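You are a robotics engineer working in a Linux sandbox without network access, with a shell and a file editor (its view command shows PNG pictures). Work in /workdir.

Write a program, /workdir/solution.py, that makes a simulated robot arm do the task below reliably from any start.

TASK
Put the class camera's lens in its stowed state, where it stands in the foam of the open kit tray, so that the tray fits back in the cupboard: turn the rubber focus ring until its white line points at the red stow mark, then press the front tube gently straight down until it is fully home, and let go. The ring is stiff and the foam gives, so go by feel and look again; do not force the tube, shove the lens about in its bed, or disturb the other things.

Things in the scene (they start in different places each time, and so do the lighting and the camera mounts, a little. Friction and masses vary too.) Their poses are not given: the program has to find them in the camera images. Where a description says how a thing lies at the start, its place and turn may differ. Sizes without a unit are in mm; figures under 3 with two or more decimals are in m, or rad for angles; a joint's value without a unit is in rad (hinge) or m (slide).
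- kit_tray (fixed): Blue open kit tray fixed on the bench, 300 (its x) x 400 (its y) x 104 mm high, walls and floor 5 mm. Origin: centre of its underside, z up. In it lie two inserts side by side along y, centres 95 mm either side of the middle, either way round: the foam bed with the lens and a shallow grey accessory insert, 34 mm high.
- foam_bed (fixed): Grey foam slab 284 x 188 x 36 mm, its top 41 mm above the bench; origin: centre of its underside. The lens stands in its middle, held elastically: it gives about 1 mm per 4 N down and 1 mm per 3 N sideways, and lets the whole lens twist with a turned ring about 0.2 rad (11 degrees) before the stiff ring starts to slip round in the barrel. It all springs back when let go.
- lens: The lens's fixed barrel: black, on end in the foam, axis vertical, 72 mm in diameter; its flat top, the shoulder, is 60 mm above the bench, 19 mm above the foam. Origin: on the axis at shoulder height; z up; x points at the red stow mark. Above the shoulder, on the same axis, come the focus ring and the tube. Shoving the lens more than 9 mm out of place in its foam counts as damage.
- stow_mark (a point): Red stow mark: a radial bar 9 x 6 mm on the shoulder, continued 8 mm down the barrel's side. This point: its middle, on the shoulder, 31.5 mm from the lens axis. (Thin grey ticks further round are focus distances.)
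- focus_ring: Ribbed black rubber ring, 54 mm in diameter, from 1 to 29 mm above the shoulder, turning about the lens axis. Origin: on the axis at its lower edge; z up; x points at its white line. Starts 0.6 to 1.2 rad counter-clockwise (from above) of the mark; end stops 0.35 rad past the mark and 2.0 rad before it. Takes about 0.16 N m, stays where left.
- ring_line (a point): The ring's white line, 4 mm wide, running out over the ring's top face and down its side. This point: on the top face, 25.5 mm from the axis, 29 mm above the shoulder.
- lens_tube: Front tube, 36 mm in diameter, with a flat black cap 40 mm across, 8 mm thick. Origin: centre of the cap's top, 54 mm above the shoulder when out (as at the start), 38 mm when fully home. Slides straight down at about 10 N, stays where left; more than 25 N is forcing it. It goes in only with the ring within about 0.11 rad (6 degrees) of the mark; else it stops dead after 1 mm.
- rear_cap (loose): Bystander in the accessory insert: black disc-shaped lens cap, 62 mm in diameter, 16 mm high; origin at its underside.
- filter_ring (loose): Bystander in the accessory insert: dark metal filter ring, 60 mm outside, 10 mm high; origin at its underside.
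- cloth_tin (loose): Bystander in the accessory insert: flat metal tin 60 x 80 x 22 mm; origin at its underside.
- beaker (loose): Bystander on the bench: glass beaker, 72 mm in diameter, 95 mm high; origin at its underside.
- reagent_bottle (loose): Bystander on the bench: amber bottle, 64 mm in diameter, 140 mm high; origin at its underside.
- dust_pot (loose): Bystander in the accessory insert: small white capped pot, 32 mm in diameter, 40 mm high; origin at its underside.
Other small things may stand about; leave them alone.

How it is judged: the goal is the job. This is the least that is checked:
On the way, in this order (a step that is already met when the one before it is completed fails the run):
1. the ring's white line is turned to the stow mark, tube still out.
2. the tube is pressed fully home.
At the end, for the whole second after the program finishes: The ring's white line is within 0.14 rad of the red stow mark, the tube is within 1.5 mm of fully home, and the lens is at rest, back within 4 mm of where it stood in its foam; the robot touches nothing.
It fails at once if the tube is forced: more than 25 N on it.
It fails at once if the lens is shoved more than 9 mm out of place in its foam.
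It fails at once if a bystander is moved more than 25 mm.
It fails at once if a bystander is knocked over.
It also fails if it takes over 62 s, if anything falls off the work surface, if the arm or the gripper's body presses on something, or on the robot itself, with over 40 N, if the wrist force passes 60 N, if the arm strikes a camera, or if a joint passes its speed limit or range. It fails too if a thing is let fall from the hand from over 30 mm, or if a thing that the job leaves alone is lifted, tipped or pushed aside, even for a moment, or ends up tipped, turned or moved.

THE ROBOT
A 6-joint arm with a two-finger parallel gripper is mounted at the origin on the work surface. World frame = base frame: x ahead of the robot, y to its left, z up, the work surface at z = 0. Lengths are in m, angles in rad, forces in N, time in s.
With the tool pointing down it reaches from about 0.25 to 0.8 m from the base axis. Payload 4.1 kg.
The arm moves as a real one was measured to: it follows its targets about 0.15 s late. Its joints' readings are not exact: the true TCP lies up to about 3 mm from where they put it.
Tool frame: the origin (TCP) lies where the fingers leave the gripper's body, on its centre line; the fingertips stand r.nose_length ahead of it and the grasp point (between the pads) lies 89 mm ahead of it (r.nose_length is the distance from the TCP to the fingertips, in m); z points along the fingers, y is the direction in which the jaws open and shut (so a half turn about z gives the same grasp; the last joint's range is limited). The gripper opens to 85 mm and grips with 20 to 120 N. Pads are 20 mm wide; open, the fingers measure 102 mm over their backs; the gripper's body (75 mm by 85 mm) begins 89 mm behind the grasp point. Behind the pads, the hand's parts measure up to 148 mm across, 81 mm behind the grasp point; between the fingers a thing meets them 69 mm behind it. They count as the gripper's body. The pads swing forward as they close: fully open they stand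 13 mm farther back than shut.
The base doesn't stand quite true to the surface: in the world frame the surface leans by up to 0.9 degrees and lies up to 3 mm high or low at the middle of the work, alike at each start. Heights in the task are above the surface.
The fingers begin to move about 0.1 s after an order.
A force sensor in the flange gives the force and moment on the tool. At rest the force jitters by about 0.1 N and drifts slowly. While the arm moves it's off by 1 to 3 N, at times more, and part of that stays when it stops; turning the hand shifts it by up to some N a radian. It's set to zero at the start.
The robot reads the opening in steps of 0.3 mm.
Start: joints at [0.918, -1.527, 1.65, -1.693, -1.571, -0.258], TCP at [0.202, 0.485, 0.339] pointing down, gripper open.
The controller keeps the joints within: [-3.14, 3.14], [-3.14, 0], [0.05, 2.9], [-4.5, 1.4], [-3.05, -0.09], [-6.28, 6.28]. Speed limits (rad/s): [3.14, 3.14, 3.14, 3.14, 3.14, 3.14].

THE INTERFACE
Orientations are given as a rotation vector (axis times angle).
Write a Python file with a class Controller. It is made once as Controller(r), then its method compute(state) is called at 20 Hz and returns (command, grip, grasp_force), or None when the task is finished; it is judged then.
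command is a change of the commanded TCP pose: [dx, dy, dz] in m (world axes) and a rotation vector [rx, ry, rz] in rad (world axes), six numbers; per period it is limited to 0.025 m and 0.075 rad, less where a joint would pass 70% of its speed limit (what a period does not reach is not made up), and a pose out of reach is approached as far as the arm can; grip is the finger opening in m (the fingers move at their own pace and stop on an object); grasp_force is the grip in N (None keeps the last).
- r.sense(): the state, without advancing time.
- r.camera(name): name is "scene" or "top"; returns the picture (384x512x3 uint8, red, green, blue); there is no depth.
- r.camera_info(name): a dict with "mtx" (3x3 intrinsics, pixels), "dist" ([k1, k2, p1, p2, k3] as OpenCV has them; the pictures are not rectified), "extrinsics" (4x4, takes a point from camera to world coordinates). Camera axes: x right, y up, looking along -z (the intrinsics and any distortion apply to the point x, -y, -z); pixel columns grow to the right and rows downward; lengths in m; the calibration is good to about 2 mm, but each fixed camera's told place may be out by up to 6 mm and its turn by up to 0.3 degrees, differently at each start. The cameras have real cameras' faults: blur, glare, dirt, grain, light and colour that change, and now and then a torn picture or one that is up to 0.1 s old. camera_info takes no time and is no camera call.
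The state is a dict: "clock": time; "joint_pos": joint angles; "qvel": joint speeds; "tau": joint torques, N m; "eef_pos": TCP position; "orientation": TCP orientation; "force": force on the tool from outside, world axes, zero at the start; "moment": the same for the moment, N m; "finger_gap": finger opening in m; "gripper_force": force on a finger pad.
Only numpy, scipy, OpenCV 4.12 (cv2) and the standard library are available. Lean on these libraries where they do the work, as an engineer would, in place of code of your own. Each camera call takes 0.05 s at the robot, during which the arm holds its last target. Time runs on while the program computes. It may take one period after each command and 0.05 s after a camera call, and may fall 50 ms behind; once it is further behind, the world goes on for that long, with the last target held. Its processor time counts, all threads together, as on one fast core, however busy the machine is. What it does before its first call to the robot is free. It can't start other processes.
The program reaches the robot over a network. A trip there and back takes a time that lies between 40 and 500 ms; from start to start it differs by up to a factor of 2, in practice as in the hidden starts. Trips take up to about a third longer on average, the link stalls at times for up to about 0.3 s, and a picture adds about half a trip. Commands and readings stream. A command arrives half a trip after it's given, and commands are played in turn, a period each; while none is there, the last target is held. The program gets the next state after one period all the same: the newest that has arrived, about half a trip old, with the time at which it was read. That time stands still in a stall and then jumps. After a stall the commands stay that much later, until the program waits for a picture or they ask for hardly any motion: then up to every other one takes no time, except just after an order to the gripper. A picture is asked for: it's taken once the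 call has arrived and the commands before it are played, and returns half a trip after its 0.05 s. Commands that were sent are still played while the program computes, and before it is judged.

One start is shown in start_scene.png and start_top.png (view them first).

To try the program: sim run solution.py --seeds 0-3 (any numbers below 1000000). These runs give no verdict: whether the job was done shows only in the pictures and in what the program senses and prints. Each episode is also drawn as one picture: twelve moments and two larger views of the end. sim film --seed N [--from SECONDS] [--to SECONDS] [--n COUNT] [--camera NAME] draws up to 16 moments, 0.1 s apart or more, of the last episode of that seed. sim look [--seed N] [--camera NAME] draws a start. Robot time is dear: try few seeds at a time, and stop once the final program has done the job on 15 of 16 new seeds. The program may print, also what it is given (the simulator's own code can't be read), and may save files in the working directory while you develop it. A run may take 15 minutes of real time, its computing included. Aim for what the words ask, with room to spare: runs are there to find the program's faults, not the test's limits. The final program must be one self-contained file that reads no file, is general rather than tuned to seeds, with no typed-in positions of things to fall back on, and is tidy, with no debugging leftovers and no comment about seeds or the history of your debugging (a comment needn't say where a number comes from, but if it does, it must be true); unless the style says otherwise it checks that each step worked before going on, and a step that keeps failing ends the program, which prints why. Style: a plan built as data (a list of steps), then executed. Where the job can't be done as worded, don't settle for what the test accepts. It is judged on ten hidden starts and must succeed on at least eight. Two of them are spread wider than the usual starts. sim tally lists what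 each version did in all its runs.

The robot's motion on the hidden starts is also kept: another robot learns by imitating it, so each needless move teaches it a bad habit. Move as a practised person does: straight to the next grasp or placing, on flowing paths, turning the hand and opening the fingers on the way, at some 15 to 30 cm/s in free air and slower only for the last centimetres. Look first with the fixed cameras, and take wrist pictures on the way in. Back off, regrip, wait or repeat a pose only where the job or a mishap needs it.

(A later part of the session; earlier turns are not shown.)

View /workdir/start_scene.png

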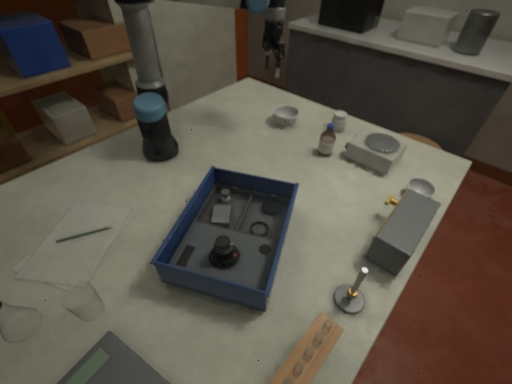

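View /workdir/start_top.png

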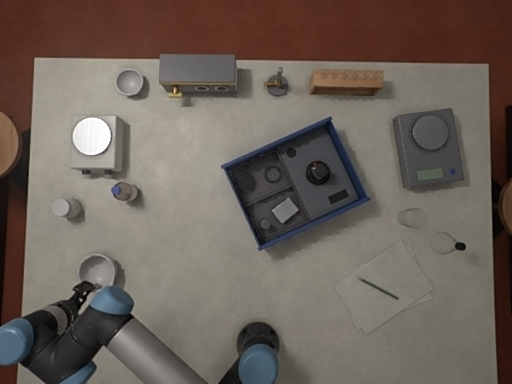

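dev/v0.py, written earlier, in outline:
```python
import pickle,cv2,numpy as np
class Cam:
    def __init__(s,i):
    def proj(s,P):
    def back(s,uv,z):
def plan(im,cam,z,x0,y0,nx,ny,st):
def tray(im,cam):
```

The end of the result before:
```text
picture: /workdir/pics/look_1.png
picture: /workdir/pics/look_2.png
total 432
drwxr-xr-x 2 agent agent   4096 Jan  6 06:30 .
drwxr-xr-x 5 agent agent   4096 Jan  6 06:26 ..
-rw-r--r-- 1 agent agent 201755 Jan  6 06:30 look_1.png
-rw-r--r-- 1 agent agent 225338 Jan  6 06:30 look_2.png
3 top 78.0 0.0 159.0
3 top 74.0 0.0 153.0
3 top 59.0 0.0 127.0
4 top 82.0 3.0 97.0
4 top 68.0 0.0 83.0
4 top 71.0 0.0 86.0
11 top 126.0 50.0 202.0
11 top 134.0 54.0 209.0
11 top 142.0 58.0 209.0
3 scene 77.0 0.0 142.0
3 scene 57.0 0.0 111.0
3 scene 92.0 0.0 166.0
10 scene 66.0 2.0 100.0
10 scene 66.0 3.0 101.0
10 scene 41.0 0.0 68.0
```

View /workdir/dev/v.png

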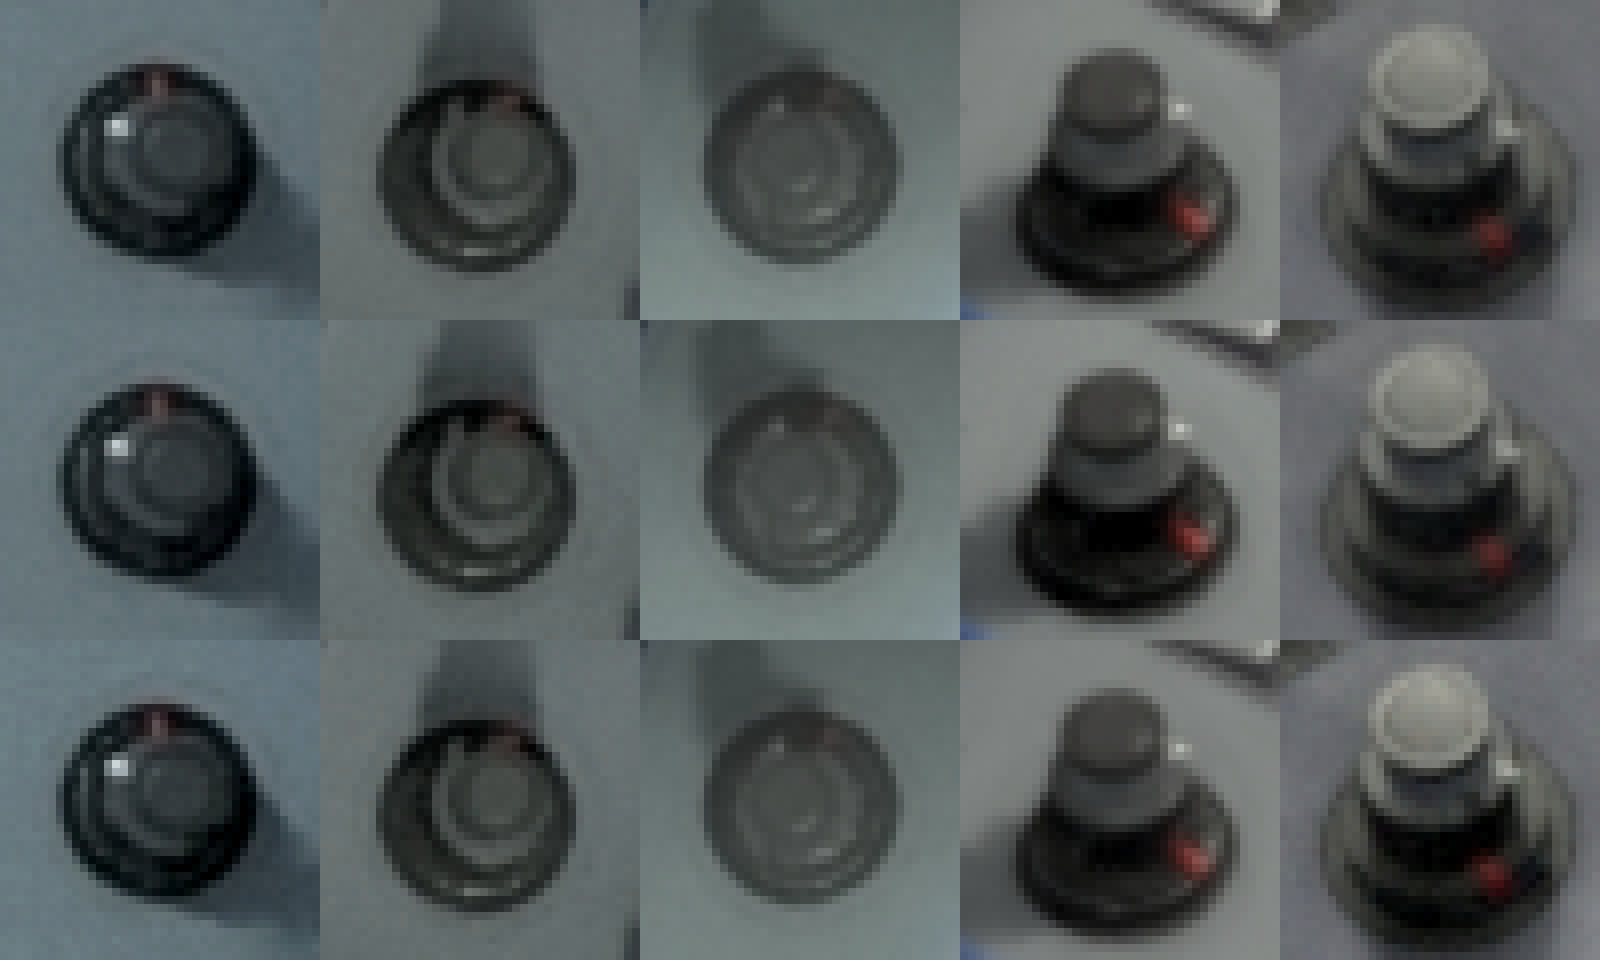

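```bash
cd /workdir; cat > dev/v1.py <<'E'
import pickle,cv2,numpy as np,time,sys
from scipy.optimize import least_squares, minimize
from v0 import *
SS=4;H=24
G=dict(bed=.042,ring=.027,bar=.036,cap=.02,lin0=.02,linr=.0275,sig=0.6)
def cast(cam,c,org,G):
    n=2*H*SS
    g=(np.arange(n)+.5)/SS-.5
    # rays
    U,V=np.meshgrid(org[0]+g[[0,-1]],org[1]+g[[0,-1]])
    U,V=np.meshgrid(org[0]+g,org[1]+g)
    P0=cam.back(np.c_[U.ravel(),V.ravel()],0.)
    o=cam.c-np.r_[c[:2],0]; s=(P0[:,:2]-cam.c[:2])/(-cam.c[2]); p0=P0[:,:2]-c[:2]   # xy = p0 + s z
    return p0,s
def hit(p0,s,G,dz=0):
    cyl=[(G['bed'],.040,.0412),(G['bar'],.041,.060),(G['ring'],.060,.089),(.018,.089,.106),(G['cap'],.106,.114)]
    z=np.full(len(p0),.041);sid=np.zeros(len(p0),int)
    a=(s*s).sum(1);b=(p0*s).sum(1);cc=(p0*p0).sum(1)
    for k,(r,lo,hi) in enumerate(cyl):
        D=b*b-a*(cc-r*r);q=np.sqrt(np.maximum(D,0));z1=(-b+q)/a;z0=(-b-q)/a
        zz=np.minimum(z1,hi);ok=(D>0)&(zz>=np.maximum(z0,lo))&(zz>z)
        z[ok]=zz[ok];sid[ok]=(2*k+1+(z1>=hi))[ok]
    xy=p0+s*z[:,None]
    return sid,xy,z
def down(a,sig):
    n=2*H*SS
    a=a.reshape(n,n,-1).astype(np.float32)
    a=cv2.GaussianBlur(a,(0,0),sig*SS)
    return cv2.resize(a,(2*H,2*H),interpolation=cv2.INTER_AREA).reshape(4*H*H,-1)
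def basis(sid,xy,z,sig):
    r=np.hypot(*xy.T)+1e-9;cs,sn=xy[:,0]/r,xy[:,1]/r
    B=[]
    for ids,order in (((0,),3),((1,2),1),((3,),1),((4,),1),((5,),1),((6,),1),((7,),1),((9,),1),((10,),0)):
        m=np.isin(sid,ids);B.append(m)
        for k in range(1,order+1):
            e=(cs+1j*sn)**k;B+= [m*e.real,m*e.imag]
    return down(np.stack(B,1),sig)
def lum(im): return im@np.array([.299,.587,.114])
def solve(B,y,w,it=3):
    ww=w.copy()
    for _ in range(it):
        A=B*ww[:,None];co=np.linalg.solve(A.T@B+1e-2*np.eye(B.shape[1]),A.T@y);res=y-B@co
        sc=1.5*np.median(abs(res[w>0]))*2;ww=w/(1+(res/sc)**2)
    return res,sc,ww
def fit(im,cam,c,G,search=True):
    c=c.copy();Y=lum(im).astype(np.float32)
    for rep in range(2):
        org=np.round(cam.proj([c[0],c[1],.07])).astype(int)-H
        p0,s=cast(cam,c,org,G);sid,xy,z=hit(p0,s,G);B=basis(sid,xy,z,G['sig']).astype(float)
        w=(down(np.hypot(*xy.T)<G['bed']+.008,.3)[:,0]>.5)*1.
        m=w>0
        ctr=org+H-.5
        def samp(d):
            gx,gy=np.meshgrid(np.arange(2*H)+org[0]+d[0],np.arange(2*H)+org[1]+d[1])
            from scipy.ndimage import map_coordinates
            return map_coordinates(Y[org[1]-10:org[1]+2*H+10,org[0]-10:org[0]+2*H+10],[gy.ravel()[m]-org[1]+10,gx.ravel()[m]-org[0]+10],order=3)
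        d=np.zeros(2)
        if rep==0 and search:
            Q=np.linalg.qr(B[m])[0];best=1e9
            for dx in range(-6,7):
                for dy in range(-6,7):
                    y=Y[org[1]+dy:org[1]+dy+2*H,org[0]+dx:org[0]+dx+2*H].ravel()[m];r=y-Q@(Q.T@y);e=r.var()/y.var()
                    if e<best:best=e;d=np.array([dx,dy],float)
        Bm=B[m];Pj=np.linalg.pinv(Bm,1e-3)
        def f(d):
            y=samp(d);return y-Bm@(Pj@y)
        sc=np.std(f(d))
        r=least_squares(lambda x:f(x-10),d+10,diff_step=1e-3,loss='soft_l1',f_scale=sc*.7);d=r.x-10
        c[:2]=cam.back(cam.proj([c[0],c[1],.07])+d,.07)[0,:2]
    p0,s=cast(cam,c,org,G);sid,xy,z=hit(p0,s,G);B=basis(sid,xy,z,G['sig']).astype(float)
    w=(down(np.hypot(*xy.T)<G['bed']+.008,.3)[:,0]>.5)*1.
    patch=im[org[1]:org[1]+2*H,org[0]:org[0]+2*H].reshape(-1,3);y=lum(patch)
    res,sc,ww=solve(B,y,w)
    return dict(c=c,y=y,res=res,w=w,sc=sc,B=B,patch=patch,sid=sid,xy=xy,z=z,p0=p0,s=s,rel=np.abs(res[w>0]).mean()/y[w>0].std())
def load(s):
    d=pickle.load(open(f'/workdir/data/s{s}.pkl','rb'));ct=Cam(d['top']);cs=Cam(d['scene'])
    it=np.mean(d['img']['top'],0);isc=np.mean(d['img']['scene'],0)
    t=tray(it,ct)
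    c=[np.array([t[1]-k*.095*np.sin(t[5]),t[2]+k*.095*np.cos(t[5]),.08]) for k in (1,-1)]
    def sc(p):
        u,v=ct.proj(p).astype(int);return it[v-8:v+9,u-8:u+9].mean()/it[v-16:v+17,u-16:u+17].mean()
    return ct,cs,it,isc,min(c,key=sc),t
def show(Fs,name):
    T=[]
    for F in Fs:
        k=100/np.median(F['y']);a=(F['y']*k).reshape(2*H,2*H);r=(F['res']*F['w']*k).reshape(2*H,2*H)
        T.append(cv2.resize(np.clip(np.hstack([a,(a-r)*F['w'].reshape(2*H,2*H),128+2.5*r]),0,255).astype(np.uint8),None,fx=4,fy=4,interpolation=0))
    while len(T)%3:T.append(T[0]*0)
    cv2.imwrite(name,np.vstack([np.hstack(T[i:i+3]) for i in range(0,len(T),3)]))
if __name__=='__main__':
    A=[];Bs=[];L=[]
    for s in range(16):
        ct,cs,it,isc,p,t=load(s)
        a=fit(it,ct,p,G);b=fit(isc,cs,a['c'],G);A.append(a);Bs.append(b);L.append((ct,cs,it,isc,a['c'],b['c']))
        print(s,a['c'][:2].round(4),((a['c']-p)[:2]*1e3).round(1),((b['c']-a['c'])[:2]*1e3).round(1),round(a['rel'],2),round(b['rel'],2))
    show(A,'/workdir/dev/top.png');show(Bs,'/workdir/dev/scene.png')
    for k,vals in dict(bed=[.040,.041,.042,.043,.044],sig=[.2,.4,.6,.8],ring=[.026,.027,.028],bar=[.035,.036,.037],cap=[.019,.02,.021]).items():
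        for v in vals:
            g=dict(G);g[k]=v
            print(k,v,np.mean([[fit(l[2],l[0],l[4],g,0)['rel'],fit(l[3],l[1],l[5],g,0)['rel']] for l in L[::2]],0).round(3))
E
cd dev; export OMP_NUM_THREADS=1; time python3 v1.py
```

```text
0 [ 0.4851 -0.1149] [-3.5  0.6] [-10.7  -3. ] 0.32 0.2
1 [0.6686 0.0715] [ 7.6 -0.6] [ -1.9 -11.2] 0.28 0.2
2 [ 0.5258 -0.0641] [ 0.2 -0.6] [  6.7 -17.2] 0.27 0.17
3 [ 0.5546 -0.1285] [ 3.  -3.7] [ 13.  -10.8] 0.22 0.17
4 [ 0.6184 -0.1589] [ 2.8 -0.4] [ 11.3 -11.5] 0.26 0.17
5 [0.6633 0.1217] [-6.6  3.8] [ 5.2 -6.9] 0.22 0.21
6 [ 0.6539 -0.0557] [ 5.3 -5.3] [ 11.6 -11.9] 0.29 0.16
7 [0.6288 0.0198] [7.4 1.8] [ 10.6 -15.8] 0.23 0.18
8 [0.4791 0.2268] [-0.6 10.2] [-21.7  30.1] 0.23 0.22
9 [0.6    0.1027] [1.6 0.1] [-11.7   1.5] 0.23 0.21
10 [ 0.6288 -0.2077] [-0.3 -2.9] [3.  3.6] 0.31 0.19
11 [0.507  0.0784] [4.  1.3] [ 19.5 -22.5] 0.2 0.19
12 [ 0.456  -0.0403] [3.3 0.7] [-22.1  17.5] 0.28 0.23
13 [0.5468 0.0747] [-13.3   7.6] [  5.9 -11.3] 0.29 0.15
14 [ 0.4808 -0.0272] [ 9.8 -7.7] [ 17.3 -22.9] 0.32 0.18
15 [0.5873 0.275 ] [ 9.4 12.9] [ 11.1 -32.4] 0.28 0.2
bed 0.04 [0.318 0.192]
bed 0.041 [0.324 0.192]
bed 0.042 [0.286 0.192]
bed 0.043 [0.252 0.19 ]
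bed 0.044 [0.252 0.19 ]
sig 0.2 [0.317 0.204]
sig 0.4 [0.3   0.197]
sig 0.6 [0.286 0.192]
sig 0.8 [0.285 0.187]
ring 0.026 [0.284 0.191]
ring 0.027 [0.286 0.192]
ring 0.028 [0.286 0.194]
bar 0.035 [0.289 0.191]
bar 0.036 [0.286 0.192]
bar 0.037 [0.276 0.192]
cap 0.019 [0.284 0.191]
cap 0.02 [0.286 0.192]
cap 0.021 [0.283 0.193]

real	0m39.427s
user	0m35.878s
sys	0m3.266s
```

View /workdir/dev/top.png

View /workdir/dev/scene.png

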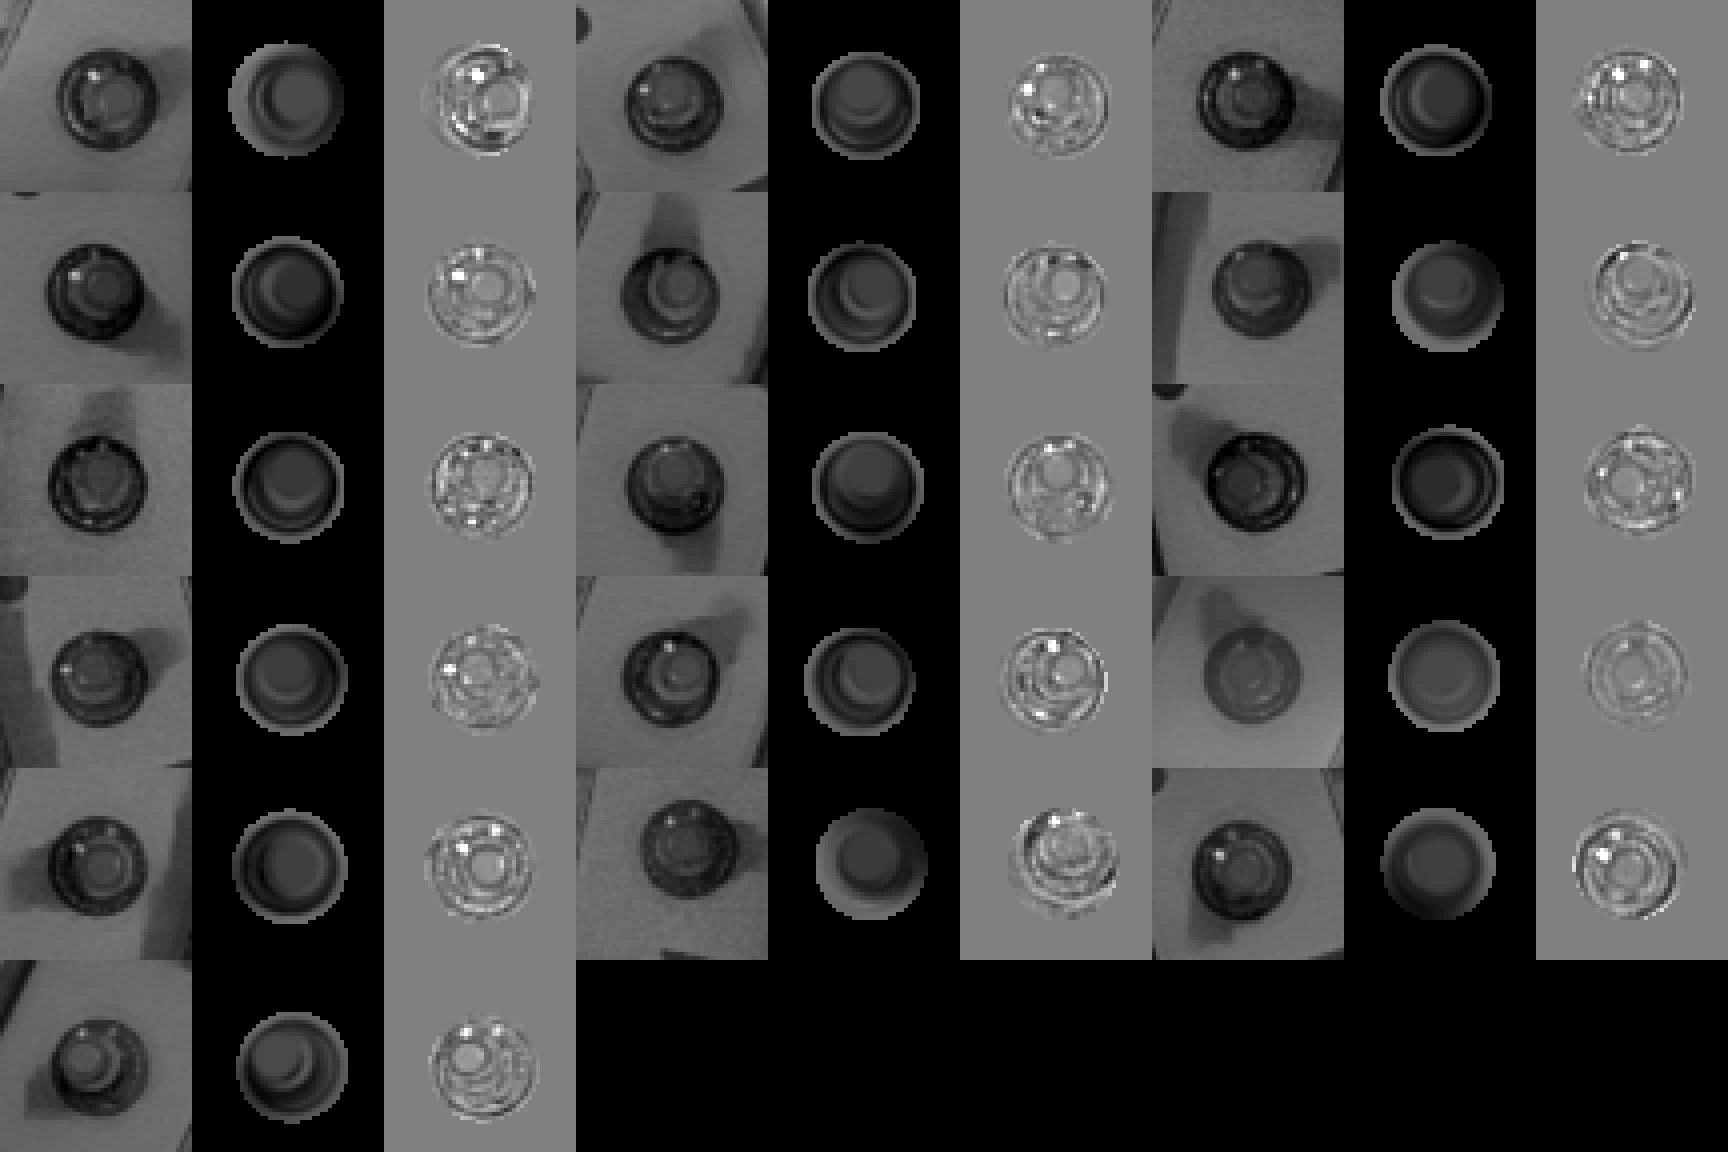

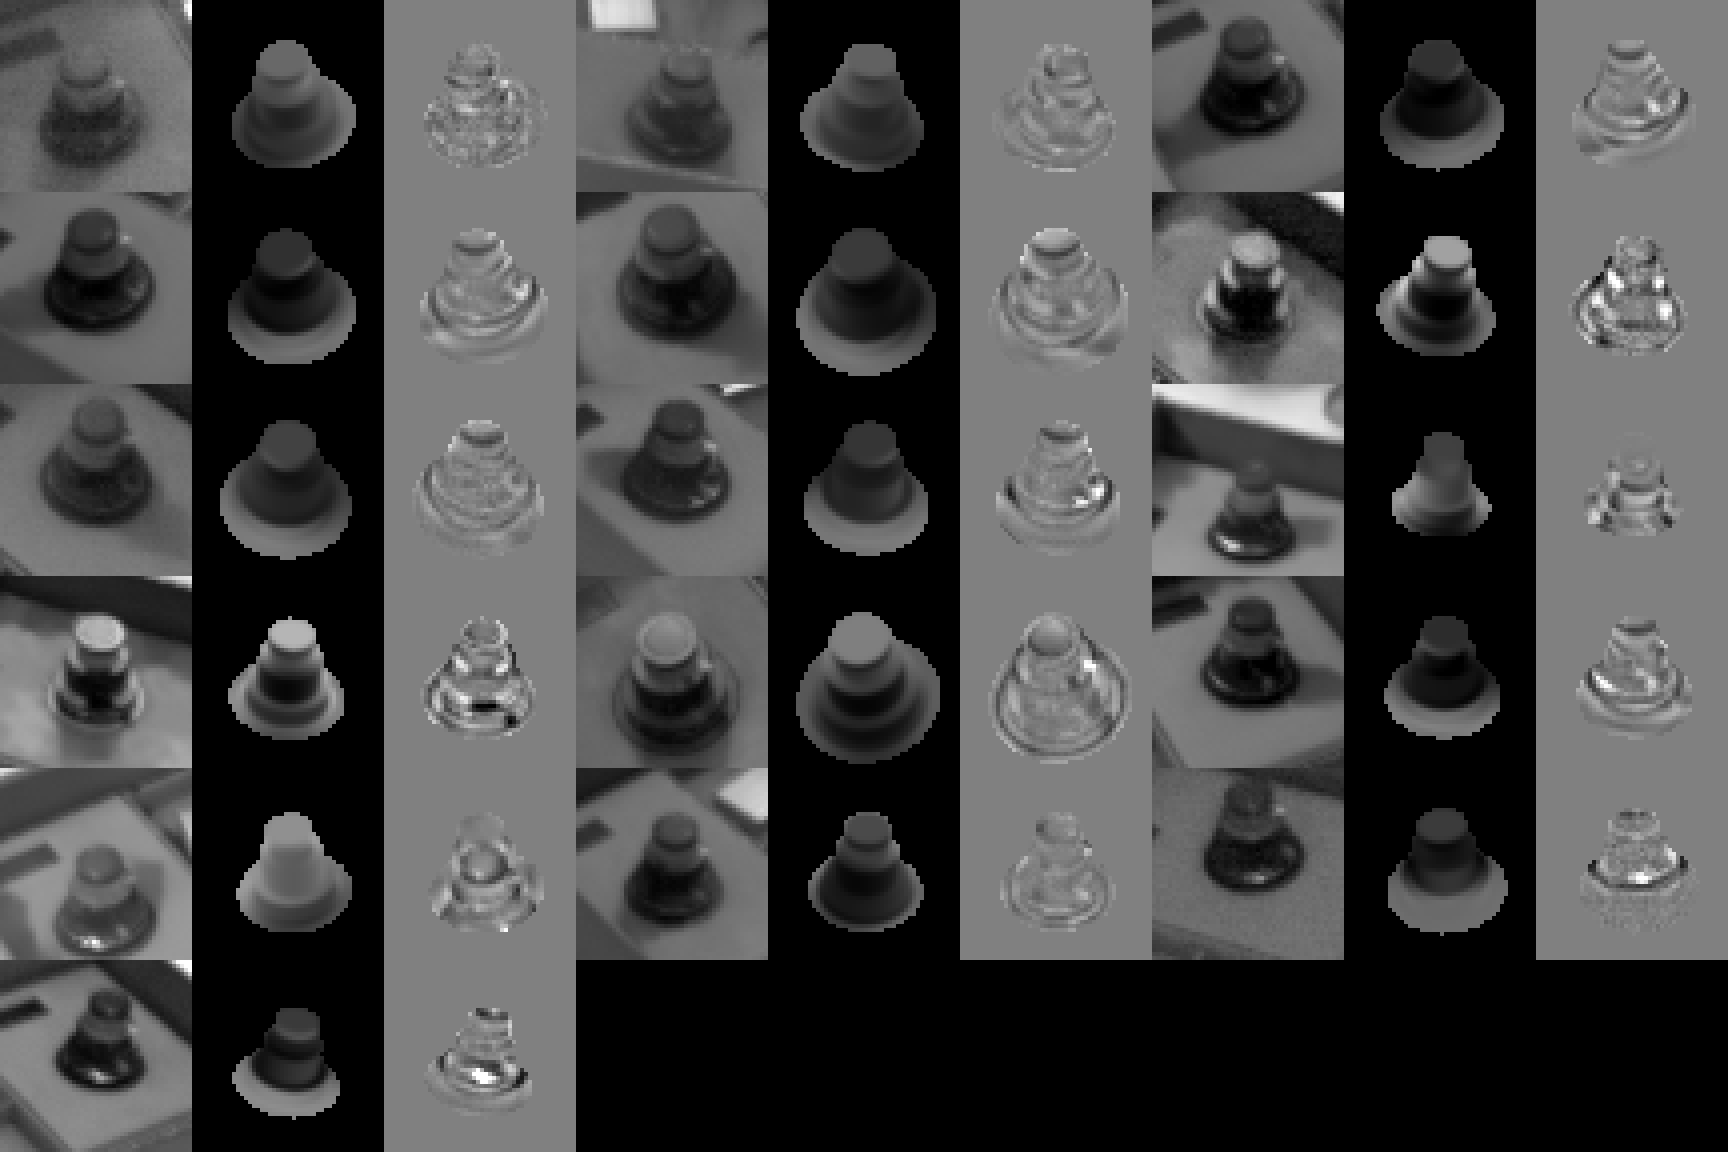

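```bash
cd /workdir/dev; cat > ov.py <<'E'
from v1 import *
T=[]
for s in (3,4):
    ct,cs,it,isc,p,t=load(s)
    row=[]
    for cam,im in ((ct,it),(cs,isc)):
        o=cam.proj([t[1],t[2],.07]).astype(int)-[100,80]
        cr=im[o[1]:o[1]+160,o[0]:o[0]+200];cr=np.clip(cr/np.median(cr)*130,0,255).astype(np.uint8)[:,:,::-1]
        v=cv2.resize(cr,None,fx=5,fy=5,interpolation=cv2.INTER_LANCZOS4)
        row.append(v)
    T.append(np.hstack(row))
cv2.imwrite('v.png',np.vstack(T))
T=[]
for s in (2,3,4,10,6,11):
    ct,cs,it,isc,p,t=load(s)
    cam,im=cs,isc
    o=cam.proj(p).astype(int)-[22,20]
    cr=im[o[1]:o[1]+44,o[0]:o[0]+44];cr=(np.clip(cr/np.median(cr)/1.3,0,1)**.6*255).astype(np.uint8)[:,:,::-1]
    v=cv2.resize(cr,None,fx=14,fy=14,interpolation=cv2.INTER_LANCZOS4)
    a=np.linspace(0,2*np.pi,40)
    for r,z in ((.043,.041),(.036,.06),(.027,.089),(.02,.114)):
        for q in (cam.proj(np.c_[p[0]+r*np.cos(a),p[1]+r*np.sin(a),z+0*a])-o+.5)*14: cv2.circle(v,tuple(q.astype(int)),1,(0,255,255),-1)
    T.append(v)
cv2.imwrite('w.png',np.vstack([np.hstack(T[:3]),np.hstack(T[3:])]))
E
python3 ov.py
```

View /workdir/dev/v.png

View /workdir/dev/w.png

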